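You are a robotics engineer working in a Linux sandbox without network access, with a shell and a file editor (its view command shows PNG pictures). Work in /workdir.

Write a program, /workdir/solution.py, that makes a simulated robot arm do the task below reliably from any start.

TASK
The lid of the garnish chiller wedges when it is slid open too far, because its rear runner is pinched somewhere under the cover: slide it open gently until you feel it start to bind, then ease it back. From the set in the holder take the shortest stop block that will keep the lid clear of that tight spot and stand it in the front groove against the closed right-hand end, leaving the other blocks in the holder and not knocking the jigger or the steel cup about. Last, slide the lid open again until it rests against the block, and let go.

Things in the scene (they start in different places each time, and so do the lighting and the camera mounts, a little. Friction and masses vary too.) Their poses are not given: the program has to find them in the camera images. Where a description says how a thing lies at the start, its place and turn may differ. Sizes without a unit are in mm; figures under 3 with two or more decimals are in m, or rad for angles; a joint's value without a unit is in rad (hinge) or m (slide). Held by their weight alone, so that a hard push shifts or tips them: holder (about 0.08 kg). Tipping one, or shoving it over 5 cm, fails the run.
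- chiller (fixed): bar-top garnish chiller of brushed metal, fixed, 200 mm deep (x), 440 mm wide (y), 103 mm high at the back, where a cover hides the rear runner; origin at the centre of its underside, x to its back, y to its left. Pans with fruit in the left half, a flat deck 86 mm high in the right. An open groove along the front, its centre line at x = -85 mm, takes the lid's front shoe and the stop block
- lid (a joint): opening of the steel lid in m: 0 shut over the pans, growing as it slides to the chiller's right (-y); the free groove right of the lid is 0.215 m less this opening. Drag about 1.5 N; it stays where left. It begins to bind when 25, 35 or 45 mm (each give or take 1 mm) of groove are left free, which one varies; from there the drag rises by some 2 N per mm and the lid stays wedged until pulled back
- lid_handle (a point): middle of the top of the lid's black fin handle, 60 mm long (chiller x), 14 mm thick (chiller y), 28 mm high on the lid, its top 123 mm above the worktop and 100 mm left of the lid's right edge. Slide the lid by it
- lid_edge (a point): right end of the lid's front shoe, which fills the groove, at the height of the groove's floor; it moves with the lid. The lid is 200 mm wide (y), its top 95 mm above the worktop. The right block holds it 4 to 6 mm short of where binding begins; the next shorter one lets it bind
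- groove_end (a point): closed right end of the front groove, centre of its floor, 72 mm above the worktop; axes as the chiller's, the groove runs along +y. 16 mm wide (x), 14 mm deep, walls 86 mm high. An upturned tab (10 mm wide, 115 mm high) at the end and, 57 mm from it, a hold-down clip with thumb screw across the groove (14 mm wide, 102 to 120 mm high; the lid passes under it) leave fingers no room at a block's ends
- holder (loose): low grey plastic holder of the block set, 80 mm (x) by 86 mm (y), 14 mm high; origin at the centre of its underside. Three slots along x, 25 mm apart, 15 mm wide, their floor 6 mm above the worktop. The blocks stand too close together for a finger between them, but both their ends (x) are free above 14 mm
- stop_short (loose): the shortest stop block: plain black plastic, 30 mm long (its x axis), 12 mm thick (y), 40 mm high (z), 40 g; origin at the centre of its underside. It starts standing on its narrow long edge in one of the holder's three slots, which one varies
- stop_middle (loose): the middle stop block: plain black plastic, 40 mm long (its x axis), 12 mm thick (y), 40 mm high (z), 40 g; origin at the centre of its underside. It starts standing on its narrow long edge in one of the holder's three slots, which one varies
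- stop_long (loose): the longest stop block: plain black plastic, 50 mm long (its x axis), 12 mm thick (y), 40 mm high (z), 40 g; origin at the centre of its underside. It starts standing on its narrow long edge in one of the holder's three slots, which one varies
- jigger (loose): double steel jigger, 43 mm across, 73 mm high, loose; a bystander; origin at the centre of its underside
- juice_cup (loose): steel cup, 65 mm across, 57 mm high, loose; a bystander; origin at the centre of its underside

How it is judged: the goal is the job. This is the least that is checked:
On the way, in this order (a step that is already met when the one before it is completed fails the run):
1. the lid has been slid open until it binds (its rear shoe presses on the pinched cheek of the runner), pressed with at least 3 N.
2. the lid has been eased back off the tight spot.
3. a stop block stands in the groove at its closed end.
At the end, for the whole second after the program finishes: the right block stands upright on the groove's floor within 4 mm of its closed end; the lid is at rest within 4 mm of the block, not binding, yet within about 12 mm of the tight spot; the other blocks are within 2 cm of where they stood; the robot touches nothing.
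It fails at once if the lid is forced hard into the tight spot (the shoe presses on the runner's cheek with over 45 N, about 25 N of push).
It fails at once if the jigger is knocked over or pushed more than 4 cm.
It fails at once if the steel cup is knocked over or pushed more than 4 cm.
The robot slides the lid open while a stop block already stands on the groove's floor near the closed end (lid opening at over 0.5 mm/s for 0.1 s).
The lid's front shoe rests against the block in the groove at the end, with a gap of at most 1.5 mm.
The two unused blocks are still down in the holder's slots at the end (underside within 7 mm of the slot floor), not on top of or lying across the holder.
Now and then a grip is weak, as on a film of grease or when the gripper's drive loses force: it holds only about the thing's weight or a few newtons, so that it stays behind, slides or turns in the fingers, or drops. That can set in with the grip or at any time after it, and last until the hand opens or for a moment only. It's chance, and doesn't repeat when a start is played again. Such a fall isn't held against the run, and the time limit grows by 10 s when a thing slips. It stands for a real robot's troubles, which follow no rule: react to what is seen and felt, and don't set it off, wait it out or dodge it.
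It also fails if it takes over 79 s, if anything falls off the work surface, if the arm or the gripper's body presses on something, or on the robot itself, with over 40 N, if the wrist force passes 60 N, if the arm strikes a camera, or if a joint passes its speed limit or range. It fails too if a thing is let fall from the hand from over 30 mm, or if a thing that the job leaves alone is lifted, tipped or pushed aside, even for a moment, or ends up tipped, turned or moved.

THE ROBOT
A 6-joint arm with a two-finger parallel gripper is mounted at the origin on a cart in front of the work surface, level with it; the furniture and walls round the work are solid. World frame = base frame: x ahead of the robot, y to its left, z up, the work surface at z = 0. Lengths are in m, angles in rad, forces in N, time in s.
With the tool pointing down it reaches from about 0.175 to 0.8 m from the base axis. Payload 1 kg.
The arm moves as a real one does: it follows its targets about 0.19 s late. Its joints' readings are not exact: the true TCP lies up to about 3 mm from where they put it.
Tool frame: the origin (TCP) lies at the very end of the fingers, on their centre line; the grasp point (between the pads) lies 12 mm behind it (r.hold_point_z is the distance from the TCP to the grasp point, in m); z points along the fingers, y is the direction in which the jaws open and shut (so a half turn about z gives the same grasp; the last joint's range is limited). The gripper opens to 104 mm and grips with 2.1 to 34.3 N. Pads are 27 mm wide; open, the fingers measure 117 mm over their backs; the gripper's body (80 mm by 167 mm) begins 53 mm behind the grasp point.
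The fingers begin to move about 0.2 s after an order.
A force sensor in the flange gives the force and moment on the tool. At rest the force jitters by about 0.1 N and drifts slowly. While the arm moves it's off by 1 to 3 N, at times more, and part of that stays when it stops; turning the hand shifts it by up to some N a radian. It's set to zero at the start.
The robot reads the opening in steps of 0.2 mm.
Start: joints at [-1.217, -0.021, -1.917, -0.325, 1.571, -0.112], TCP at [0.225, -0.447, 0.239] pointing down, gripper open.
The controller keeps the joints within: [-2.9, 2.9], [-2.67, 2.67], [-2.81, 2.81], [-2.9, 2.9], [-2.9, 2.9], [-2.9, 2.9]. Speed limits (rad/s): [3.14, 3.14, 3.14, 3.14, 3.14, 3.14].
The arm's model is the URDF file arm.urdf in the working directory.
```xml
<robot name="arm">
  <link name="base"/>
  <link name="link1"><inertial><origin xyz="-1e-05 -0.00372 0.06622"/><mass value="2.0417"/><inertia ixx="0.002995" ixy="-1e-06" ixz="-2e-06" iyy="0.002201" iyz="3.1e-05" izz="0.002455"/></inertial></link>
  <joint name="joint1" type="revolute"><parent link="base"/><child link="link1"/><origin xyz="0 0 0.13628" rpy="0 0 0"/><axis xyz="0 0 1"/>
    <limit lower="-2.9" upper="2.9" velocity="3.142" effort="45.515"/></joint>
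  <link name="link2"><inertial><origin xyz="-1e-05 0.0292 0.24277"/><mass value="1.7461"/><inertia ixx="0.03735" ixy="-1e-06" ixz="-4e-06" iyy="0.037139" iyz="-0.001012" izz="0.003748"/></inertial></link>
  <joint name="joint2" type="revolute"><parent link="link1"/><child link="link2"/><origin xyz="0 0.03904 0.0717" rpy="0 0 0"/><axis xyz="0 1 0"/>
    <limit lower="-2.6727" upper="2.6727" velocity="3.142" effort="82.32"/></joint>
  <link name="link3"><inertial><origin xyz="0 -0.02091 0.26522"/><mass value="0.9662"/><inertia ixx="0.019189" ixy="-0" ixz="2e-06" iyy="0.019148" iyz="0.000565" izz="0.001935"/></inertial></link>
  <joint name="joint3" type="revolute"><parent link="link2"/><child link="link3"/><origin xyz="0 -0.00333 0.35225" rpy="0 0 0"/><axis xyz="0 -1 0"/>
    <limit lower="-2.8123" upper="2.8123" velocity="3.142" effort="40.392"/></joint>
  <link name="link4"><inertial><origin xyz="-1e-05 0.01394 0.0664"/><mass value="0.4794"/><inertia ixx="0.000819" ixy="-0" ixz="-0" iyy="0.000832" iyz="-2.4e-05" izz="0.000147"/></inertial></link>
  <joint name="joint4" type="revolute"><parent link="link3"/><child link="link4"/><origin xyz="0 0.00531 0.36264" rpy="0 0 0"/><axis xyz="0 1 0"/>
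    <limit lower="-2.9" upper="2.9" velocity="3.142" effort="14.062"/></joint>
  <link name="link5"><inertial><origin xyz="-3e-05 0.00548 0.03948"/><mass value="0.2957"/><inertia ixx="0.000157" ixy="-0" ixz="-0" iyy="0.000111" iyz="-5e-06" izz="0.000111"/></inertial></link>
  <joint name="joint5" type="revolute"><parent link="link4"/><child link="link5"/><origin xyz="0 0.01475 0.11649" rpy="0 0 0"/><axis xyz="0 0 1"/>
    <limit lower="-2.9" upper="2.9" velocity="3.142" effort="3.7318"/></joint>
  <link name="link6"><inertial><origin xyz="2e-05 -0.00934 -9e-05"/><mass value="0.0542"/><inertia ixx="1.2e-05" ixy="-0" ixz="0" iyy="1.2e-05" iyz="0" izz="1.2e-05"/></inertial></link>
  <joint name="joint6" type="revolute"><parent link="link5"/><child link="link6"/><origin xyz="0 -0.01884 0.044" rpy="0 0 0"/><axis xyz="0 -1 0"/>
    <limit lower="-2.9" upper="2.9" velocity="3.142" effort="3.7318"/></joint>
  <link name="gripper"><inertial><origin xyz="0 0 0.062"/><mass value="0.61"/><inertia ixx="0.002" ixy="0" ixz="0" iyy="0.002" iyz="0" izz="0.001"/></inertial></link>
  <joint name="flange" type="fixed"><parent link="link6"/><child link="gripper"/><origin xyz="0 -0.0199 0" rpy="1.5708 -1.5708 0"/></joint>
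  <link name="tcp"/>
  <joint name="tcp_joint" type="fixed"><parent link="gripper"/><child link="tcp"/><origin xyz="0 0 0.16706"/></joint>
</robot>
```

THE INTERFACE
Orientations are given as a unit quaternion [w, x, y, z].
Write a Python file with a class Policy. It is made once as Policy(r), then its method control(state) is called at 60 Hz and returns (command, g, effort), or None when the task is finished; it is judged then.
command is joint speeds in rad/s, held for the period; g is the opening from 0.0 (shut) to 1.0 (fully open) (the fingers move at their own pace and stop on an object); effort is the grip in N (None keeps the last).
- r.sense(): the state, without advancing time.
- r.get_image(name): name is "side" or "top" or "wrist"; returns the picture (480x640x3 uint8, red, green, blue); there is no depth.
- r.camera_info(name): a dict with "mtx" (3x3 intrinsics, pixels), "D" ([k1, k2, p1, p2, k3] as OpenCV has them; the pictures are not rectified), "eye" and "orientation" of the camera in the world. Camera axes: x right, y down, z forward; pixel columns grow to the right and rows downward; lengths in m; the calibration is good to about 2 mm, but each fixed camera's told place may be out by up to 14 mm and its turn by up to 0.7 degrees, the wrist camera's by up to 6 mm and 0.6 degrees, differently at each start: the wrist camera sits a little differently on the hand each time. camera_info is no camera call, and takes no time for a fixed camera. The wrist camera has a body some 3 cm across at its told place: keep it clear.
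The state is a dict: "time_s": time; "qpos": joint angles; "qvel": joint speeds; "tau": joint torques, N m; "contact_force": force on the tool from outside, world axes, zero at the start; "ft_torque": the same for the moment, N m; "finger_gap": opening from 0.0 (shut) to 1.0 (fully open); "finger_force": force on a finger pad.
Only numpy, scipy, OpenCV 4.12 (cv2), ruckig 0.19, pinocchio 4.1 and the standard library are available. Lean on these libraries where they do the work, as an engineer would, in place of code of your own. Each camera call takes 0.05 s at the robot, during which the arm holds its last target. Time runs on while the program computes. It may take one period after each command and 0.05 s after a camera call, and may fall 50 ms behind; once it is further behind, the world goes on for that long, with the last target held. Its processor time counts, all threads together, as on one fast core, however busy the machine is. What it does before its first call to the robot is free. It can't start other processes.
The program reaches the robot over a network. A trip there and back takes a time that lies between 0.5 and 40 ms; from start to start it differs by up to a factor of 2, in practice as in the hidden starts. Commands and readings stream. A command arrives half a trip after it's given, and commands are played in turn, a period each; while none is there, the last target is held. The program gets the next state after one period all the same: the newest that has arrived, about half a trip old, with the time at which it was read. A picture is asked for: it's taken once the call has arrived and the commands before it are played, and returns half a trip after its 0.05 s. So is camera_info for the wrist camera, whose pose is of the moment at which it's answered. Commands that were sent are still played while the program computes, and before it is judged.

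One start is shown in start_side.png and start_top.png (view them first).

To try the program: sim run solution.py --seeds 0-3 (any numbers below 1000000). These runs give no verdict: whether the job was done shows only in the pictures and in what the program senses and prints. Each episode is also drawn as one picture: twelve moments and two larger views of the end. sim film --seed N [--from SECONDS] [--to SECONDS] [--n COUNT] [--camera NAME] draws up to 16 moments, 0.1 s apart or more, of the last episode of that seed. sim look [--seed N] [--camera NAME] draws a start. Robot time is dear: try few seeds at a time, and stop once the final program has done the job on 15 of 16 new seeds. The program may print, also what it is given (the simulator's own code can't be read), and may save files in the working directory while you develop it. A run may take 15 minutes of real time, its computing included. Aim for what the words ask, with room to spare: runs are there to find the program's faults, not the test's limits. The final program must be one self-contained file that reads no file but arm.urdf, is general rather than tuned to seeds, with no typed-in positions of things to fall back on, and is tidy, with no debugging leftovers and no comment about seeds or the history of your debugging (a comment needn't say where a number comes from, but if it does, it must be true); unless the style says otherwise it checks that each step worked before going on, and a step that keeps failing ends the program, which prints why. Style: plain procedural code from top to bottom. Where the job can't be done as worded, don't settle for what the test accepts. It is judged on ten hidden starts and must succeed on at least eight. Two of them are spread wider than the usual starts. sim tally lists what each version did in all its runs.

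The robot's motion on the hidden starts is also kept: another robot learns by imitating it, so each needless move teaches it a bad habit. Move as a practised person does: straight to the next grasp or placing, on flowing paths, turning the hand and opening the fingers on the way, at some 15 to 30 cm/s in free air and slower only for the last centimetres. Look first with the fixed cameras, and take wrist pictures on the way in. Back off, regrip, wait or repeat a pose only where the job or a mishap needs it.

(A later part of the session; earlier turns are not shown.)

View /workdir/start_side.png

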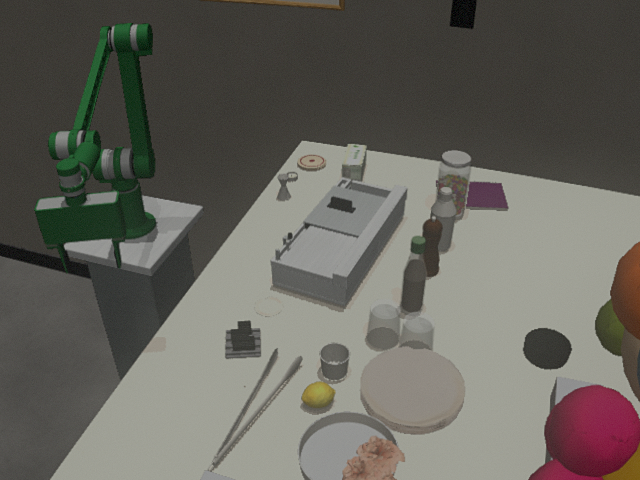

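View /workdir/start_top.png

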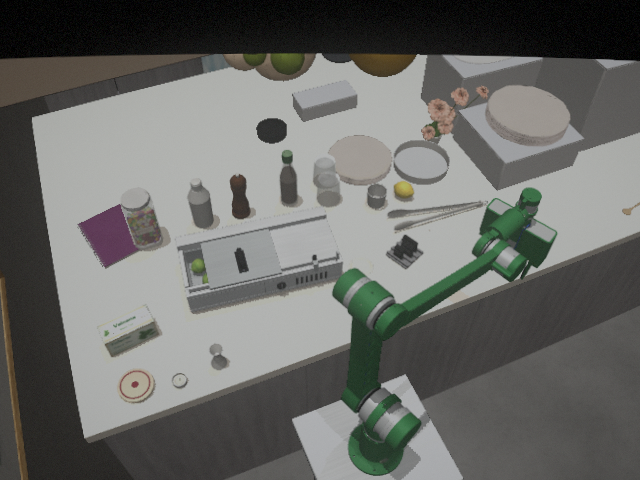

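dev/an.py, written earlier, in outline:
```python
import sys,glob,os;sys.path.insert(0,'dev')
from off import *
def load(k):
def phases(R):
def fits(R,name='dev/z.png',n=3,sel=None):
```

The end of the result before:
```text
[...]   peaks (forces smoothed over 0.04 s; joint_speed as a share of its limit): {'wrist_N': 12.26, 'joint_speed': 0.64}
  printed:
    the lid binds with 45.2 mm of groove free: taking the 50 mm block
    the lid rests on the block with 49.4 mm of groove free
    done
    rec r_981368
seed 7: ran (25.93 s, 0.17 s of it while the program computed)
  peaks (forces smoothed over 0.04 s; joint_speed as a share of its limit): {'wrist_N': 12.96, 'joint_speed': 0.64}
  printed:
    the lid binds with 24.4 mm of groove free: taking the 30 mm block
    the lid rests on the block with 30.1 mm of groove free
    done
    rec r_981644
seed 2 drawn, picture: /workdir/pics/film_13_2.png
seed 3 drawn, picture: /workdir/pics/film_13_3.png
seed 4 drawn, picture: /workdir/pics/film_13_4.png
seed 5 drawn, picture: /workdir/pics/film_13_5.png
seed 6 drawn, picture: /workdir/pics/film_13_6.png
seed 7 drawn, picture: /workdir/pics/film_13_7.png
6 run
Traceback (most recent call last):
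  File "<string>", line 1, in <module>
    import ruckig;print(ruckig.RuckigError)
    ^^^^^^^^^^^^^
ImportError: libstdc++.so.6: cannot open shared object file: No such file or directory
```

```bash
cd /workdir; python3 dev/an.py 1006901 3.9 7 3; python3 dev/an.py 1006163; python3 dev/an.py 1006163 14.5 19.5 4
```

View /workdir/dev/z.png

```text
  3.92 [-28.8  50.7 106. ] ref [-28.7  50.3 104.2] F [-0.7  2.2  0.7] gap 44.0 0.0 grip
  3.97 [-28.7  50.7 105.5] ref [-28.7  50.3 104.2] F [-0.5  1.9  0.8] gap 43.6 0.0 grip
  4.02 [-28.6  50.7 105.1] ref [-28.7  50.3 104.2] F [-0.6  2.   0.2] gap 36.0 0.0 grip
  4.07 [-28.5  50.6 104.9] ref [-28.7  50.3 104.2] F [0.2 1.9 0.5] gap 24.0 0.0 grip
  4.12 [-28.1  49.7 104.6] ref [-28.7  50.3 104.2] F [-0.5  2.9  1. ] gap 13.9 10.0 grip
  4.17 [-28.1  49.3 104.5] ref [-28.7  50.3 104.2] F [-5.8  0.4  4.2] gap 13.9 10.0 push
  4.22 [-28.1  49.4 104.5] ref [-28.7  49.8 104.2] F [-1.   1.3  1.2] gap 13.9 10.0 push
  4.27 [-28.1  49.5 104.5] ref [-28.7  47.6 104.2] F [-2.7  1.7  2.8] gap 13.9 10.0 push
  4.32 [-28.1  49.5 104.5] ref [-28.7  43.2 104.2] F [-2.8  1.7  3. ] gap 13.9 10.0 push
  4.37 [-28.1  49.5 104.5] ref [-28.7  36.8 104.2] F [-2.3  0.8  4. ] gap 13.9 10.0 push
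  4.42 [-28.1  49.5 104.5] ref [-28.7  29.3 104.2] F [1.3 3.2 2.5] gap 14.1 10.0 push
  4.47 [-28.1  47.7 104.5] ref [-28.7  21.7 104.2] F [1.2 6.4 2.4] gap 14.1 10.0 push
  4.52 [-28.1  43.  104.5] ref [-28.7  14.1 104.2] F [0.3 5.  3.6] gap 14.1 10.0 push
  4.57 [-28.2  37.  104.5] ref [-28.7   6.5 104.2] F [1.7 5.6 2.6] gap 14.1 10.0 push
  4.62 [-28.2  30.2 104.5] ref [-28.7  -1.1 104.2] F [1.  4.  4.2] gap 14.1 10.0 push
  4.67 [-28.2  22.9 104.5] ref [-28.7  -8.7 104.2] F [0.7 5.  4.3] gap 14.1 10.0 push
  4.72 [-28.2  15.3 104.5] ref [-28.8 -16.3 104.2] F [0.8 4.1 4.7] gap 14.1 10.0 push
  4.77 [-28.3   7.6 104.5] ref [-28.8 -23.9 104.2] F [0.2 5.3 3.9] gap 14.1 10.0 push
  4.82 [-28.3  -0.1 104.5] ref [-28.7 -31.3 104.2] F [-0.1  5.9  3.8] gap 14.1 10.0 push
  4.87 [-28.3  -7.8 104.5] ref [-28.4 -37.3 104.2] F [-0.8  4.7  4.2] gap 14.1 10.0 push
  4.92 [-28.4 -15.4 104.5] ref [-28.4 -41.4 104.2] F [-1.9  3.7  4.2] gap 14.1 10.0 push
  4.97 [-28.4 -22.6 104.5] ref [-28.6 -44.1 104.2] F [-3.7  3.5  5.4] gap 14.1 10.0 push
  5.02 [-28.4 -29.  104.5] ref [-28.7 -46.7 104.2] F [-3.9  4.   4.8] gap 14.1 10.0 push
  5.07 [-28.4 -34.3 104.5] ref [-28.6 -49.6 104.2] F [-3.4  3.6  4.9] gap 14.1 10.0 push
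  5.12 [-28.4 -38.7 104.5] ref [-28.6 -51.8 104.2] F [-2.6  3.2  4.7] gap 14.1 10.0 push
  5.17 [-28.4 -42.5 104.4] ref [-28.7 -52.7 104.2] F [-2.8  3.5  4.8] gap 14.1 10.0 push
  5.22 [-28.5 -45.7 104.4] ref [-28.8 -53.5 104.2] F [-2.8  3.6  4.5] gap 14.1 10.0 push
  5.27 [-28.5 -48.3 104.4] ref [-28.8 -54.9 104.2] F [-1.9  3.8  5.1] gap 14.1 10.0 push
  5.32 [-28.5 -50.3 104.5] ref [-28.8 -56.2 104.2] F [-1.4  4.4  4.1] gap 14.1 10.0 push
  5.37 [-28.5 -52.  104.5] ref [-28.9 -56.7 104.2] F [-2.   4.4  4.4] gap 14.1 10.0 push
  5.42 [-28.5 -53.5 104.5] ref [-28.9 -57.5 104.2] F [-2.5  4.3  5.1] gap 14.1 10.0 push
  5.47 [-28.5 -54.6 104.5] ref [-28.9 -58.5 104.2] F [-1.7  4.   5.1] gap 14.1 10.0 push
  5.52 [-28.5 -55.6 104.4] ref [-28.9 -59.5 104.2] F [-2.   3.9  5.4] gap 14.1 10.0 push
  5.57 [-28.5 -56.5 104.4] ref [-28.9 -60.6 104.2] F [-1.6  4.3  5. ] gap 14.1 10.0 push
  5.62 [-28.5 -57.5 104.4] ref [-28.9 -61.6 104.2] F [-1.5  4.   5.3] gap 14.1 10.0 push
  5.67 [-28.5 -58.4 104.5] ref [-28.9 -62.6 104.2] F [-1.1  3.7  4.7] gap 14.1 10.0 push
  5.72 [-28.5 -59.4 104.4] ref [-28.9 -63.6 104.2] F [-1.   3.8  5.4] gap 14.1 10.0 push
  5.77 [-28.5 -60.4 104.4] ref [-28.9 -64.6 104.2] F [-1.1  3.5  5.7] gap 14.1 10.0 push
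  5.82 [-28.5 -61.4 104.4] ref [-28.9 -65.6 104.2] F [-1.1  4.1  4.9] gap 14.1 10.0 push
  5.87 [-28.5 -62.1 104.4] ref [-28.9 -66.6 104.2] F [-0.9  4.7  4.8] gap 14.1 10.0 push
  5.92 [-28.5 -62.5 104.5] ref [-28.9 -67.6 104.2] F [-0.4  6.   4.5] gap 14.1 10.0 push
  5.97 [-28.5 -63.  104.5] ref [-28.9 -68.7 104.2] F [0.1 7.1 4. ] gap 14.1 10.0 push
  6.02 [-28.5 -63.4 104.5] ref [-28.9 -69.7 104.2] F [0.8 8.2 3.5] gap 14.1 10.0 push
  6.07 [-28.5 -63.8 104.5] ref [-28.7 -70.4 104.2] F [1.5 9.  3.2] gap 14.1 10.0 move
  6.12 [-28.5 -64.1 104.4] ref [-28.1 -69.9 104.2] F [2.1 9.7 2.4] gap 14.1 10.0 move
  6.17 [-28.5 -64.4 104.4] ref [-27.8 -67.2 104.2] F [ 1.9 10.2  2.9] gap 14.1 10.0 move
  6.22 [-28.5 -64.5 104.4] ref [-27.8 -62.3 104.2] F [ 1.4 10.   3.3] gap 14.1 10.0 move
  6.27 [-28.5 -64.5 104.4] ref [-28.2 -55.3 104.2] F [1.7 9.7 3.5] gap 14.1 10.0 move
  6.32 [-28.5 -64.5 104.4] ref [-28.7 -47.2 104.2] F [1.9 6.4 2.6] gap 14.1 10.0 move
  6.37 [-28.5 -64.4 104.4] ref [-29.2 -39.2 104.2] F [-0.6  2.6  4.3] gap 14.1 10.0 move
  6.42 [-28.4 -64.3 104.3] ref [-29.5 -32.6 104.2] F [-7.  -0.6  8.6] gap 14.1 10.0 move
  6.47 [-28.4 -62.1 104.2] ref [-29.5 -28.1 104.2] F [-5.4 -3.4  7.7] gap 14.3 10.0 move
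  6.52 [-28.4 -54.5 104.3] ref [-29.1 -25.9 104.2] F [-0.9 -0.   4.1] gap 14.1 10.0 move
  6.57 [-28.4 -48.5 104.3] ref [-28.8 -25.3 104.2] F [-0.5 -0.2  3.7] gap 14.1 10.0 move
  6.62 [-28.4 -42.6 104.2] ref [-28.8 -25.3 104.2] F [-0.7 -1.2  2.8] gap 14.1 10.0 move
  6.67 [-28.3 -37.5 104.2] ref [-28.8 -25.3 104.2] F [-1.1 -0.2  3.1] gap 14.1 10.0 let_go_of_handle
  6.72 [-28.3 -33.9 104.2] ref [-28.8 -25.3 104.2] F [0.3 0.9 3. ] gap 14.1 10.0 let_go_of_handle
  6.77 [-28.3 -31.4 104.2] ref [-28.8 -25.3 104.2] F [0.5 0.8 3.5] gap 14.1 10.0 let_go_of_handle
  6.82 [-28.3 -29.6 104.2] ref [-28.8 -25.3 104.2] F [0.9 0.8 3.9] gap 14.1 10.0 let_go_of_handle
  6.87 [-28.3 -28.4 104.2] ref [-28.8 -25.3 104.2] F [0.4 0.2 4. ] gap 14.1 10.0 let_go_of_handle
  6.92 [-29.4 -26.3 103.2] ref [-28.8 -25.3 104.2] F [-0.4  1.4  0.7] gap 18.7 0.0 rise
  6.97 [-29.8 -25.  102.7] ref [-28.8 -25.3 105.3] F [-0.   1.5  0.4] gap 29.7 0.0 rise
  0.00 sight_chiller/swoop [ 224.1 -444.5  235.1] [0. 0. 0.] gap 104.0
  2.64 work_lid/take_handle/swoop [540.9  48.9 234.7] [-2.1 -1.8  1.1] gap 44.0
  3.83 work_lid/take_handle/grip [621.3 143.7 111.3] [-2.1 -3.6 -0.7] gap 44.0
  4.25 work_lid/feel_for_bind/slide_open/push [622.9 142.1 103.2] [-3.5 -2.8  1.3] gap 13.9
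  7.33 work_lid/feel_for_bind/move [608.8 -25.7 103.1] [3.7 3.  2.3] gap 14.1
  8.08 work_lid/let_go_of_handle [612.1  16.6 103.1] [ 5.7 -5.7 -0.2] gap 14.1
  8.32 work_lid/let_go_of_handle/rise [611.4  21.8 102.2] [-2.1 -3.3  0.9] gap 16.2
  8.58 sight_holder/swoop [609.9  28.6 102.7] [-1.6 -2.5 -0.6] gap 43.8
 10.58 sight_holder [ 448.2 -377.2  160.7] [2.1 0.2 0.6] gap 54.1
 10.66 fit_stop_block/pick/swoop [ 440.5 -395.7  160.7] [ 2.   0.9 -0.7] gap 54.1
 11.93 fit_stop_block/pick/grip [ 412.  -435.    29.4] [ 3.2 -0.1  0.4] gap 54.1
 12.31 fit_stop_block/set_down/rise [ 412.3 -434.6   26.2] [ 2.7 -0.2  1. ] gap 29.9
 12.66 fit_stop_block/set_down/swoop [ 410.8 -432.8   35.1] [ 2.8 -1.3 -1.5] gap 29.9
 14.21 fit_stop_block/set_down/push [ 589.4 -141.3  159.2] [-2.1 -1.2  0.5] gap 29.9
 15.24 fit_stop_block/set_down/release [ 604.3 -119.8  106.1] [-4.5 -2.5  3.7] gap 29.9
 15.49 fit_stop_block/take_by_faces/move [ 604.4 -119.8  105.1] [-3.6 -3.  -0.4] gap 34.7
 16.77 fit_stop_block/take_by_faces/grip [ 603.8 -120.1  104.6] [ 1.6 -0.3  1.3] gap 74.1
 17.28 fit_stop_block/put_in_groove/rise [ 605.3 -119.3  105.8] [ 2.1 -0.1 -0.1] gap 12.0
 17.42 fit_stop_block/put_in_groove/move [ 605.3 -119.4  105.8] [ 1.8 -0.2 -0.1] gap 12.0
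 18.32 fit_stop_block/put_in_groove/push [ 547.4 -113.7  114.6] [2.2 0.2 0.4] gap 12.0
 18.83 fit_stop_block/halt [ 547.1 -114.2  105.4] [-2.4  1.5  9.6] gap 11.8
 18.90 fit_stop_block/set_down/rise [ 548.7 -114.4  105.2] [-3.9  2.6 13.8] gap 12.0
 19.28 fit_stop_block/set_down/swoop [ 544.8 -113.4  111.7] [ 4.9 -0.3 -3.4] gap 11.8
 19.77 fit_stop_block/set_down/push [ 575.2 -118.7  158.5] [ 2.5  1.4 -0.6] gap 11.8
 20.30 fit_stop_block/set_down/release [ 607.  -120.1  119.4] [-3.1  1.   9.4] gap 11.8
 20.55 fit_stop_block/find_block/release [ 607.9 -118.9  116.9] [ 1.7  1.1 -0.1] gap 16.8
 20.57 fit_stop_block/find_block/rise [ 607.2 -119.   116.3] [2.4 0.1 0.3] gap 20.0
 20.85 fit_stop_block/find_block/move [ 604.5 -119.1  120.2] [ 2.9  0.1 -0.3] gap 59.2
 21.23 fit_stop_block/take_by_faces/swoop [ 606.  -119.5  157.3] [ 3.  -0.2  0.1] gap 54.1
 21.88 fit_stop_block/take_by_faces/move [ 607.3 -119.3  146.1] [2.8 0.8 1.3] gap 37.0
 22.23 fit_stop_block/take_by_faces/grip [ 606.3 -119.3  110.6] [2.8 0.2 0.3] gap 36.0
 22.61 fit_stop_block/put_in_groove/rise [ 606.1 -120.3  106.8] [2.3 0.4 0.6] gap 12.0
 22.74 fit_stop_block/put_in_groove/move [ 606.1 -120.3  106.8] [1.8 0.2 0.9] gap 12.0
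 23.57 fit_stop_block/put_in_groove/push [ 547.8 -114.   115. ] [ 2.4 -0.4 -0.2] gap 12.0
 25.48 fit_stop_block/put_in_groove/send [ 545.4 -127.7   94.4] [1.5 3.1 1.1] gap 12.0
 25.66 fit_stop_block/put_in_groove/release [ 545.5 -127.7   94.4] [0.  6.8 2.8] gap 12.0
 25.91 fit_stop_block/check_block_in_groove/rise [ 544.9 -130.3   94.7] [ 2.  -0.6  0.3] gap 16.6
 26.19 work_lid/take_handle/swoop [ 543.6 -128.9   97.9] [2. 0. 0.] gap 43.8
 27.87 work_lid/take_handle/grip [612.2  21.  112.3] [-2.7 -2.8 -0.5] gap 44.0
 28.28 work_lid/rest_lid_on_block/slide_open/push [612.5  21.2 104.3] [-3.5 -3.1  1.4] gap 13.9
 29.48 work_lid/rest_lid_on_block/send [609.5 -18.3 104.1] [-8.7  3.1  7.6] gap 14.1
 29.68 work_lid/let_go_of_handle [609.5 -18.3 104. ] [-7.6  5.4  7.3] gap 14.1
 29.92 work_lid/let_go_of_handle/rise [609.2 -19.1 103.8] [-2.9 -2.8  0.6] gap 16.0
 30.18 move [606.8 -20.8 104.4] [-2.1 -2.7 -0.4] gap 43.8
slow ticks [(0.0, 402), (2.6, 47), (3.5, 23), (10.6, 31), (10.7, 34), (11.4, 39), (16.7, 25), (21.2, 382), (21.9, 29), (26.2, 18), (27.5, 19)]
0 calibrate_wrist_camera t 0.01 x [ 0.74 -0.37  2.37  2.58 -0.1  -0.62] sup [0.93] 4
1 fit_chiller t 0.06 x [-5.55  3.6  -0.45  3.3   1.08] sup [0.73 1.   0.99 1.  ] 12
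2 fit_chiller t 2.64 x [ -0.01  -1.43   0.17 -12.03   0.24] sup [0.89 1.   0.85 1.  ] 12
3 fit_chiller t 3.47 x [-0.23  0.56 -1.07  0.53 -0.06] sup [0.64 0.   0.98 0.94] 8
4 fit_holder t 10.58 x [ -0.34   1.83   0.09 -10.54   0.49   0.18   0.39   0.32   0.32   0.05] sup [0.77 0.8  0.79 0.98] 12
5 fit_holder t 11.36 x [ 0.59  0.11 -1.3   1.44 -0.12 -0.14 -0.43  0.   -0.15 -0.01] sup [0.99 1.   1.   1.  ] 12
6 fit_block t 16.69 x [ 0.64  0.53  0.28 -4.14 -8.07 -0.27] sup [1.] 8
7 fit_chiller t 16.69 x [ 0.58  0.61  0.72  1.89 -0.58] sup [0.75 0.   0.14 0.  ] 8
8 fit_holder t 21.23 x [0. 0. 0. 0. 0. 0. 0. 0. 0. 0.] sup [0. 0. 0. 0.] 4
9 fit_block t 21.23 x [ 0.31 -1.07 -0.35 87.09 -2.74  0.07] sup [1.] 7
10 fit_block t 21.23 x [ 0.17 -0.36 -1.98 81.75 -5.25  7.53] sup [1.] 4
11 fit_block t 21.23 x [ 0.8   1.14 -0.29 87.51 -2.72  0.31] sup [1.] 8
12 fit_block t 21.23 x [ 0.74  1.5  -1.46 84.82 -7.36 -3.13] sup [1.] 8
13 fit_block t 21.23 x [  0.46  -0.87   0.38 -59.96  -5.38  -0.65] sup [0.7] 8
14 fit_block t 21.23 x [   0.32    0.22   -0.42  -60.48  -44.54 -119.21] sup [0.76] 8
15 fit_block t 21.23 x [-0.03 -1.34  0.33 56.21 -3.78 -0.48] sup [0.56] 8
16 fit_block t 21.23 x [   0.86    5.59    0.72  110.35  -21.1  -108.19] sup [0.8] 8
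17 fit_block t 21.23 x [ 0.71  0.45 -0.2  74.94 -0.98  0.18] sup [0.48] 8
18 fit_block t 21.23 x [  0.44   0.3    0.77  29.98 -74.05  37.35] sup [0.46] 9
19 fit_block t 21.88 x [-0.04  0.04 -0.2   0.63 -3.99  0.11] sup [1.] 4
20 fit_chiller t 21.88 x [0.08 0.13 0.49 0.17 0.36] sup [0.82 0.   1.   0.  ] 12
21 fit_block t 26.19 x [ -0.02  -0.35   0.55 -10.91  13.82   6.69] sup [0.91] 8
22 fit_chiller t 27.52 x [-0.41 -0.4  -0.2  -1.94 -0.02] sup [0.84 0.75 0.84 0.94] 8
 14.54 [ -27.6 -177.   129.2] ref [ -26.9 -177.   114.1] F [-2.4 -3.6  1. ] gap 29.9 15.0 push
 14.61 [ -27.2 -176.9  123.5] ref [ -26.7 -177.   112.9] F [-2.  -3.   0.1] gap 29.9 15.0 push
 14.68 [ -27.  -177.   119.1] ref [ -26.5 -176.9  111. ] F [-2.3 -3.4  0.2] gap 29.9 15.0 push
 14.74 [ -26.7 -177.1  116.1] ref [ -26.4 -176.9  109.1] F [-2.2 -2.6  0.2] gap 29.9 15.0 push
 14.81 [ -26.4 -177.1  113.7] ref [ -26.3 -176.9  108.6] F [-2.7 -3.8  0.2] gap 29.9 15.0 push
 14.88 [ -26.3 -177.1  111.7] ref [ -26.2 -176.9  107.4] F [-2.1 -2.9  0.2] gap 29.9 15.0 push
 14.94 [ -26.1 -177.1  110.2] ref [ -26.1 -176.9  106.8] F [-2.7 -3.2 -0.1] gap 29.9 15.0 push
 15.01 [ -26. -177.  109.] ref [ -26.1 -176.9  106.1] F [-2.3 -2.7  0.7] gap 29.9 15.0 push
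 15.07 [ -25.9 -177.   108. ] ref [ -26.  -176.9  105.5] F [-2.5 -3.   0.5] gap 29.9 15.0 push
 15.14 [ -25.8 -176.9  107.1] ref [ -26.  -176.9  104.8] F [-2.4 -3.2  0.1] gap 29.9 15.0 push
 15.21 [ -25.8 -176.9  106.4] ref [ -25.9 -176.9  104.2] F [-4.3 -3.3  2.9] gap 29.9 15.0 push
 15.28 [ -25.4 -177.   106.4] ref [ -25.8 -176.9  103.7] F [-4.3 -3.3  3.1] gap 29.9 15.0 release
 15.34 [ -25.  -177.   106.4] ref [ -25.5 -176.9  105.1] F [-4.5 -2.7  4.7] gap 29.9 15.0 release
 15.41 [ -24.8 -177.   106.4] ref [ -25.3 -176.8  106.4] F [-5.  -3.2  5.9] gap 29.9 15.0 release
 15.47 [ -25.1 -177.   105.9] ref [ -25.3 -176.8  106.4] F [-3.1 -3.1  0.9] gap 32.0 0.0 release
 15.54 [ -25.6 -176.8  105.1] ref [ -25.3 -176.8  106.1] F [-2.3 -3.3  0.6] gap 45.7 0.0 move
 15.61 [ -25.9 -176.7  104.8] ref [ -25.3 -176.8  106. ] F [-2.4 -3.3  0.4] gap 63.2 0.0 move
 15.68 [ -26.  -176.6  104.8] ref [ -25.3 -176.8  106. ] F [-2.1 -3.7  0.3] gap 71.4 0.0 move
 15.74 [ -26.  -176.6  104.7] ref [ -25.3 -176.8  106. ] F [-2.3 -3.1 -0.3] gap 73.3 0.0 move
 15.81 [ -25.9 -176.6  104.8] ref [ -25.3 -176.8  106. ] F [-2.  -3.3  0.4] gap 73.9 0.0 move
 15.88 [ -25.9 -176.6  104.9] ref [ -25.3 -176.8  106. ] F [-1.8 -3.2  0.2] gap 73.9 0.0 move
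 15.94 [ -25.9 -176.6  104.9] ref [ -25.3 -176.8  106. ] F [-2.4 -2.7  0.1] gap 73.9 0.0 move
 16.01 [ -25.9 -176.6  104.9] ref [ -25.3 -176.8  106. ] F [-2.1 -2.6  0.3] gap 73.9 0.0 move
 16.07 [ -25.9 -176.6  104.9] ref [ -25.3 -176.8  106. ] F [-1.4 -2.1  0.8] gap 74.1 0.0 move
 16.14 [ -25.9 -176.7  104.9] ref [ -25.3 -176.8  106. ] F [-1.4 -1.5  0.9] gap 74.1 0.0 move
 16.21 [ -25.9 -176.8  104.9] ref [ -25.3 -176.8  106. ] F [-0.7 -1.4  0.3] gap 74.1 0.0 move
 16.27 [ -26.  -177.3  104.9] ref [ -25.3 -176.8  106. ] F [ 0.5 -1.   0.1] gap 74.1 0.0 move
 16.34 [ -26.  -177.3  104.9] ref [ -25.3 -176.8  106. ] F [-0.5 -0.5  1. ] gap 74.1 0.0 move
 16.41 [ -26.  -177.3  104.9] ref [ -25.3 -176.8  106. ] F [ 0.3 -0.8  1.1] gap 74.1 0.0 move
 16.48 [ -26.  -177.3  104.9] ref [ -25.3 -176.8  106. ] F [1.8 0.2 0.3] gap 74.1 0.0 move
 16.54 [ -26.  -177.3  104.9] ref [ -25.3 -176.8  106. ] F [ 1.7  0.4 -0.2] gap 74.1 0.0 move
 16.61 [ -26.  -177.3  104.9] ref [ -25.3 -176.8  106. ] F [ 2.3  0.  -0.5] gap 74.1 0.0 move
 16.68 [ -26.  -177.4  104.9] ref [ -25.3 -176.8  106. ] F [ 1.9 -0.   0.1] gap 74.1 0.0 move
 16.80 [ -26.  -177.3  104.9] ref [ -25.  -176.5  106.2] F [1.5 0.1 0.9] gap 74.1 0.0 grip
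 16.87 [ -26.  -177.4  104.9] ref [ -24.7 -176.2  106.3] F [ 1.8 -0.2  0.5] gap 74.1 0.0 grip
 16.93 [ -25.6 -177.2  105.3] ref [ -24.7 -176.2  106.3] F [2.4 0.1 0.9] gap 74.1 0.0 grip
 17.00 [ -25.2 -177.   105.6] ref [ -24.7 -176.2  106.3] F [2.6 0.4 0.5] gap 72.0 0.0 grip
 17.07 [ -25.  -176.8  105.8] ref [ -24.7 -176.2  106.3] F [2.2 0.1 0.5] gap 58.3 0.0 grip
 17.13 [ -24.8 -176.6  106. ] ref [ -24.7 -176.2  106.3] F [1.9 0.1 0.3] gap 40.6 0.0 grip
 17.20 [ -24.7 -176.5  106.1] ref [ -24.7 -176.2  106.3] F [ 2.  -0.1  0.2] gap 21.7 0.0 grip
 17.27 [ -24.6 -176.4  106.1] ref [ -24.7 -176.2  106.3] F [2.3 0.4 0.1] gap 12.0 15.0 grip
 17.33 [ -24.6 -176.4  106.1] ref [ -24.7 -176.2  106.9] F [2.3 0.1 0.1] gap 12.0 15.0 rise
 17.40 [ -24.6 -176.4  106.1] ref [ -24.7 -176.2  110. ] F [1.9 0.  0.1] gap 12.0 15.0 rise
 17.47 [ -24.7 -176.4  106.1] ref [ -25.2 -176.2  113.5] F [ 2.   0.1 -0.4] gap 12.0 4.7 move
 17.53 [ -25.1 -176.3  106.7] ref [ -28.5 -176.3  114.6] F [ 2.4  0.1 -0.7] gap 12.0 1.7 move
 17.60 [ -25.3 -176.2  109. ] ref [ -35.8 -176.3  114.6] F [ 2.3 -0.1 -0.7] gap 12.0 1.6 move
 17.67 [ -26.1 -176.2  112.5] ref [ -47.  -176.3  114.6] F [ 2.7 -0.2 -0.3] gap 12.0 1.6 move
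 17.73 [ -30.8 -175.7  114. ] ref [ -59.8 -176.3  114.6] F [ 3.8  0.5 -0.7] gap 12.0 1.6 move
 17.80 [ -38.6 -175.   114.6] ref [ -71.5 -176.3  114.6] F [ 3.   0.4 -0.6] gap 12.0 1.6 move
 17.87 [ -48.2 -174.3  114.9] ref [ -79.5 -176.4  114.6] F [ 3.1 -0.9 -1.4] gap 12.0 1.6 move
 17.93 [ -58.5 -174.7  115.1] ref [ -83.5 -176.4  114.6] F [ 3.  -1.2 -0.2] gap 12.0 1.6 move
 18.00 [ -67.6 -175.1  115.2] ref [ -84.4 -176.4  114.6] F [ 2.9  0.2 -0.2] gap 12.0 1.6 move
 18.07 [ -74.2 -175.3  115.2] ref [ -84.4 -176.4  114.6] F [3.3 0.  0.3] gap 12.0 1.6 move
 18.13 [ -78.4 -175.5  115.2] ref [ -84.4 -176.4  114.6] F [ 2.7 -0.   0.1] gap 12.0 1.6 move
 18.20 [ -80.8 -175.7  115.1] ref [ -84.4 -176.4  114.6] F [ 2.6 -0.2  0.9] gap 12.0 1.6 move
 18.27 [ -82.1 -175.7  115.1] ref [ -84.4 -176.4  114.6] F [2.8 0.2 0. ] gap 12.0 1.6 move
 18.33 [ -83.1 -175.9  114.8] ref [ -84.4 -176.4  114.5] F [ 2.3  0.6 -0. ] gap 12.0 1.5 push
 18.40 [ -83.8 -176.1  114.3] ref [ -84.4 -176.4  112.9] F [ 2.4  0.1 -0.1] gap 11.8 15.0 push
 18.47 [ -84.  -176.2  114.2] ref [ -84.4 -176.4  110.2] F [ 3.   0.6 -0.2] gap 11.8 15.0 push
 18.53 [ -83.9 -176.4  114.1] ref [ -84.4 -176.4  107.5] F [ 2.8 -0.  -0.3] gap 11.8 15.0 push
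 18.60 [ -83.7 -176.4  113.3] ref [ -84.4 -176.4  104.9] F [3.1 0.4 0.2] gap 11.8 15.0 push
 18.67 [ -83.8 -176.4  111.1] ref [ -84.4 -176.4  102.2] F [ 2.4 -0.  -0.4] gap 11.8 15.0 push
 18.73 [ -84.  -176.4  108.4] ref [ -84.4 -176.4   99.5] F [ 2.6 -0.1  0.4] gap 11.8 15.0 push
 18.80 [ -83.8 -176.3  105.8] ref [ -84.4 -176.4   96.9] F [-0.3  2.2  7.5] gap 11.8 15.0 push
 18.87 [ -82.2 -176.4  105.6] ref [ -84.2 -176.4   94.5] F [-2.5  1.6 10.8] gap 11.8 15.2 halt
 18.93 [ -80.5 -176.5  105.4] ref [ -84.1 -176.4   94.6] F [-4.6  2.1 16.7] gap 12.0 15.8 rise
 19.00 [ -79.8 -176.6  105.2] ref [ -84.1 -176.4   99.2] F [-12.7   3.8  24.1] gap 12.2 16.2 rise
 19.07 [ -79.7 -176.6  105.2] ref [ -84.1 -176.4  108.2] F [-13.3   3.9  23.9] gap 12.2 16.3 rise
 19.13 [ -80.3 -176.5  105.3] ref [ -84.1 -176.4  121.3] F [-1.9  1.5 11.2] gap 12.0 15.3 rise
 19.20 [ -83.  -176.3  105.6] ref [ -84.1 -176.4  135.8] F [ 3.2  0.5 -0. ] gap 12.0 14.8 rise
 19.27 [ -85.4 -175.6  109.8] ref [ -84.1 -176.4  148.5] F [ 5.7  0.2 -3. ] gap 11.8 14.9 rise
 19.33 [ -85.2 -175.8  120.3] ref [ -83.6 -176.7  157. ] F [ 2.4  0.  -1.1] gap 11.8 15.0 swoop
 19.40 [ -85.  -176.4  131.9] ref [ -80.3 -177.   161.1] F [ 1.4 -0.2  0.6] gap 11.8 15.0 swoop
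 19.47 [ -84.1 -176.4  142.2] ref [ -73.  -177.   161.7] F [ 1.7  0.8 -0.4] gap 11.8 15.0 swoop
```

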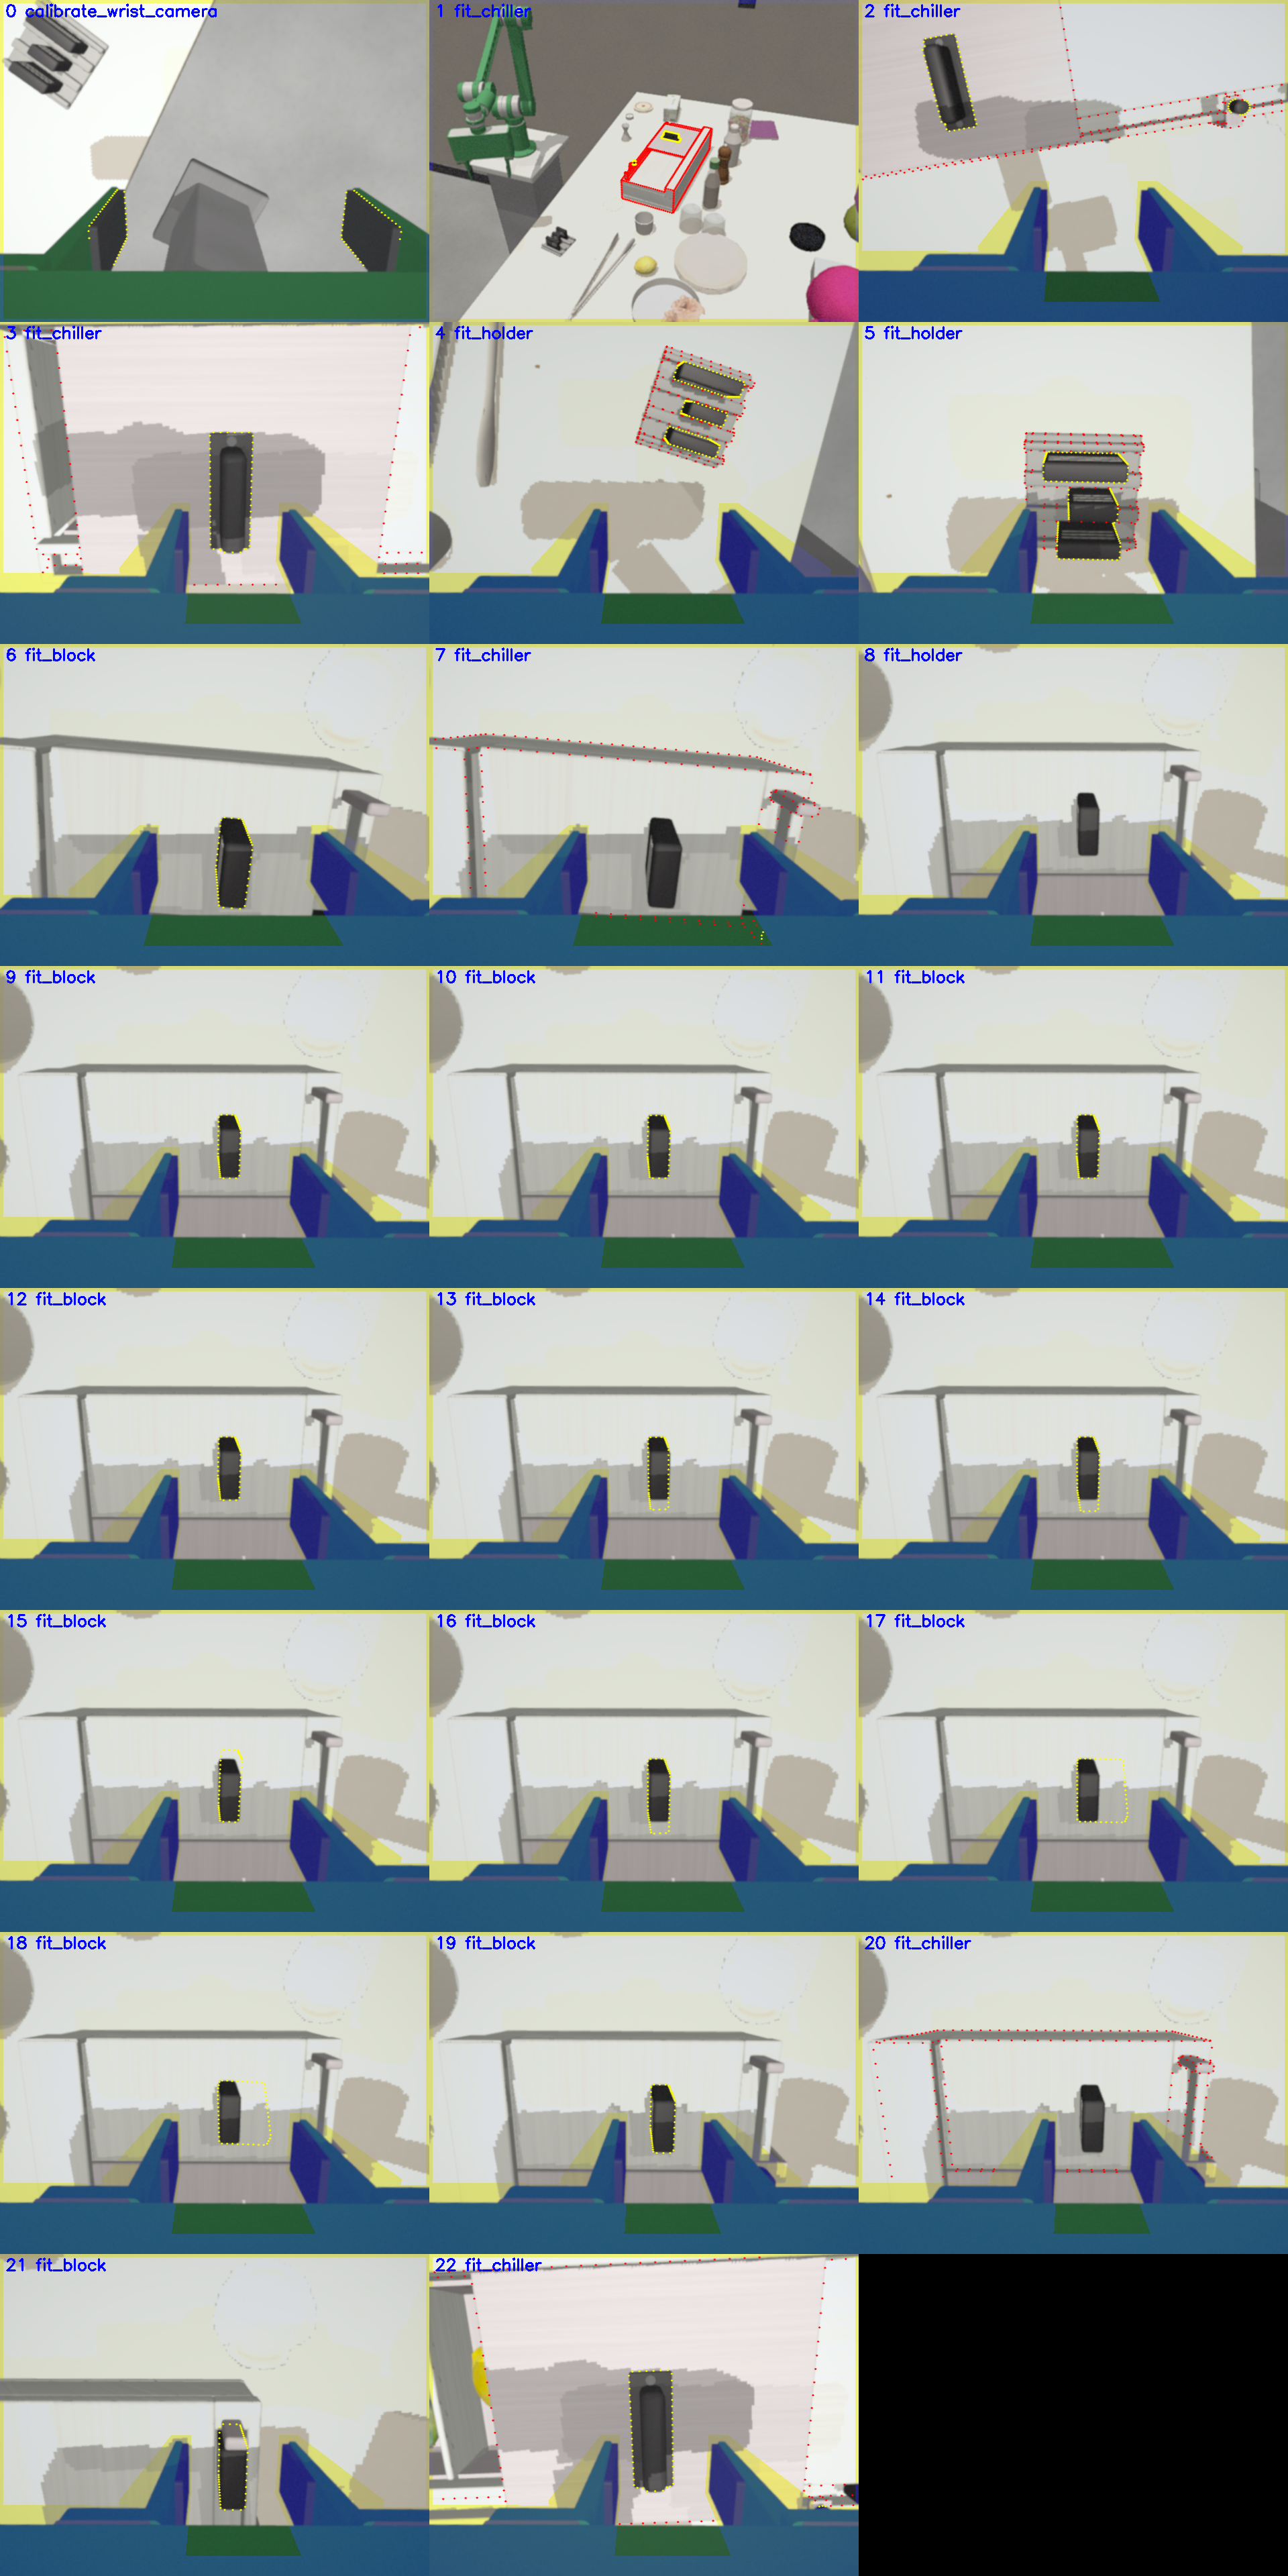

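```bash
cd /workdir; python3 - <<'E'
import sys;sys.path.insert(0,'dev')
from an import *
R=load('1006901');fits(R,sel=[2,3,7,9],n=2)
rays=[]
for k in range(-8,0):
    R=load(str(k));C=R['bot']['chiller']
    print(k)
    for f in R['fits']:
        if f['who']=='fit_chiller' and f['pic']>1:
            T=f['scene'][0][1];L=f['scene'][2][1];d=np.linalg.solve(C,T);print('  ',(d[:3,3]*1000).round(2),round(np.degrees(S.heading(d)),2),'free',round(S.local(T,L[:3,3])[1]*1000+105,2),'at groove',(S.local(C,S.apply(T,(-.085,-.18,.08)))*1000).round(2),f['sup'])
    im=R['pics'][0][1].astype(float);col=im[:,300:320].mean(1);g=(col[:,1]>1.3*col[:,0]);row=np.flatnonzero(~g).max()
    M=R['bot']['mount'];K=R['wrist']['mtx'];x=cv2.undistortPoints(np.array([[[310.,row+.5]]]),K,R['wrist']['D'])[0,0];r=M[:3,:3]@np.r_[x,1]
    rays.append((M[0,3],M[2,3],r[0]/r[2]));print('  row',row,M[:3,3]*1000)
r=np.array(rays);print(np.linalg.lstsq(np.c_[np.ones(len(r)),-r[:,2]],r[:,0]-r[:,2]*r[:,1],rcond=None)[0]*1000)
E
```

View /workdir/dev/z.png

```text
0 calibrate_wrist_camera t 0.01 x [-0.03 -0.36  0.77  4.13  1.59 -0.68] sup [0.92] 8
1 fit_chiller t 0.06 x [-3.18  1.64  1.02  7.63  1.73] sup [0.67 1.   0.96 1.  ] 12
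2 fit_chiller t 2.58 x [ 0.05 -1.54 -1.73 -9.53  1.58] sup [0.88 0.83 0.97 0.68] 12
3 fit_chiller t 3.41 x [-1.3  -0.51  0.48 -2.83 -0.01] sup [0.93 0.   0.28 0.35] 8
4 fit_holder t 8.62 x [ 0.52 -1.15  0.12 20.61 -0.38 -1.41 -1.01  0.14  0.11 -0.33] sup [0.69 0.88 0.79 0.89] 12
5 fit_holder t 9.38 x [-0.07  0.42 -1.69 -5.54  0.04  0.3  -0.25 -0.16  0.06 -0.04] sup [0.92 1.   1.   0.97] 12
6 fit_block t 14.43 x [ 0.56 -0.31  1.19  3.33 -8.6  -2.49] sup [1.] 4
7 fit_chiller t 14.43 x [-1.37 -1.84  0.14 -1.48  1.98] sup [0.68 0.   0.67 0.  ] 8
8 fit_block t 18.23 x [  0.14  -0.45   0.39  -5.04 -18.75  -2.43] sup [0.98] 4
9 fit_chiller t 19.54 x [ 0.1   0.17 -0.31  3.05  0.17] sup [0.8  0.73 0.91 0.94] 8
-8
   [ 0.2  -0.59 -0.17] -0.09 free 138.28 at groove [ -85.08 -180.46   79.83] [0.69 1.   0.94 1.  ]
   [ 0.03 -0.37 -0.81] -0.01 free 138.29 at groove [ -85.02 -180.35   79.19] [0.85 0.   1.   0.94]
   [ 0.03  0.31 -0.05] 0.13 free 67.68 at groove [ -84.55 -179.88   79.95] [0.53 0.   0.96 0.   0.64]
   [-0.  0.  0.] 0.0 free 67.62 at groove [ -85. -180.   80.] [0.79 0.86 0.98 0.94]
  row 462 [  71.78  -14.56 -145.53]
-7
   [-0.04 -0.58  0.11] -0.13 free 173.16 at groove [ -85.45 -180.38   80.11] [0.91 1.   0.96 1.  ]
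   [-0.11 -0.41  0.19] -0.08 free 173.16 at groove [ -85.37 -180.28   80.19] [0.84 0.   0.96 0.94]
   [ 0.37  0.31 -0.19] 0.03 free 73.52 at groove [ -84.55 -179.73   79.81] [0.61 0.   1.   0.  ]
   [0. 0. 0.] 0.0 free 73.54 at groove [ -85. -180.   80.] [0.86 0.7  0.98 0.92]
  row 453 [  70.76   -7.93 -146.34]
-6
   [0.71 1.59 0.28] 0.19 free 152.38 at groove [ -83.71 -178.68   80.28] [0.71 1.   0.76 1.  ]
   [ 0.01 -0.56  0.28] 0.06 free 152.33 at groove [ -84.81 -180.64   80.28] [0.8  0.   0.93 0.94]
   [ 0.34  0.12 -0.06] -0.0 free 72.88 at groove [ -84.67 -179.87   79.94] [0.68 0.   0.1  0.  ]
   [ 0. -0.  0.] -0.0 free 72.92 at groove [ -85. -180.   80.] [0.73 1.   0.96 0.94]
  row 410 [  67.32  -12.39 -151.79]
-5
   [0.99 1.36 0.31] -0.02 free 188.99 at groove [ -84.07 -178.61   80.31] [0.85 1.   0.87 1.  ]
   [-0.27 -1.09  1.05] -0.14 free 188.81 at groove [ -85.7  -180.89   81.05] [0.79 0.   1.   0.96]
   [ 0.18 -0.11  0.5 ] -0.07 free 75.63 at groove [ -85.05 -180.     80.5 ] [0.58 0.   0.81 0.  ]
   [0. 0. 0.] 0.0 free 75.58 at groove [ -85. -180.   80.] [0.86 0.71 0.98 0.96]
  row 444 [  68.13  -12.72 -144.69]
-4
   [1.27 1.67 0.17] -0.09 free 153.58 at groove [ -84.01 -178.2    80.17] [0.88 0.83 0.97 0.68]
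   [-0.03  1.16  0.65] -0.25 free 153.57 at groove [ -85.82 -178.46   80.65] [0.93 0.   0.28 0.35]
   [-0.1  -0.17  0.31] -0.17 free 77.31 at groove [ -85.65 -179.91   80.31] [0.68 0.   0.67 0.  ]
   [0. 0. 0.] 0.0 free 77.48 at groove [ -85. -180.   80.] [0.8  0.73 0.91 0.94]
  row 458 [  72.98  -12.79 -147.98]
-3
   [-0.02 -0.89  0.06] -0.04 free 191.24 at groove [ -85.14 -180.84   80.06] [0.89 1.   0.85 1.  ]
   [-0.25 -0.33 -1.02] -0.01 free 191.18 at groove [ -85.28 -180.32   78.98] [0.64 0.   0.98 0.94]
   [ 0.33  0.28 -0.29] 0.1 free 68.9 at groove [ -84.35 -179.87   79.71] [0.75 0.   0.14 0.  ]
   [0.41 0.4  0.2 ] 0.11 free 69.26 at groove [ -84.24 -179.76   80.2 ] [0.82 0.   1.   0.  ]
   [0. 0. 0.] -0.0 free 69.24 at groove [ -85. -180.   80.] [0.84 0.75 0.84 0.94]
  row 402 [  64.39  -13.54 -149.51]
-2
   [ 0.52  2.02 -0.51] 0.15 free 174.32 at groove [ -84.01 -178.2    79.49] [0.89 1.   0.64 1.  ]
   [ 0.19 -0.32  0.17] 0.06 free 174.25 at groove [ -84.62 -180.41   80.17] [0.73 0.   0.92 0.94]
   [ 0.09  0.78 -0.49] 0.1 free 74.54 at groove [ -84.6  -179.37   79.51] [0.66 0.   0.75 0.  ]
   [-0.  0.  0.] -0.0 free 74.49 at groove [ -85. -180.   80.] [0.87 0.88 0.98 0.94]
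  row 441 [  68.44  -10.29 -145.77]
-1
   [-0.11 -1.42 -1.1 ] -0.33 free 127.14 at groove [ -86.14 -180.93   78.9 ] [0.8  1.   0.94 0.98]
   [-0.07 -1.82 -0.31] -0.21 free 127.13 at groove [ -85.72 -181.51   79.69] [0.92 0.   0.98 0.94]
   [ 0.29 -0.12  0.19] -0.1 free 70.84 at groove [ -85.04 -179.96   80.19] [0.57 0.   1.   0.  ]
   [0. 0. 0.] 0.0 free 70.79 at groove [ -85. -180.   80.] [0.87 0.71 0.96 0.94]
  row 456 [  68.5   -14.02 -142.97]
[ 23.13 -85.26]
```

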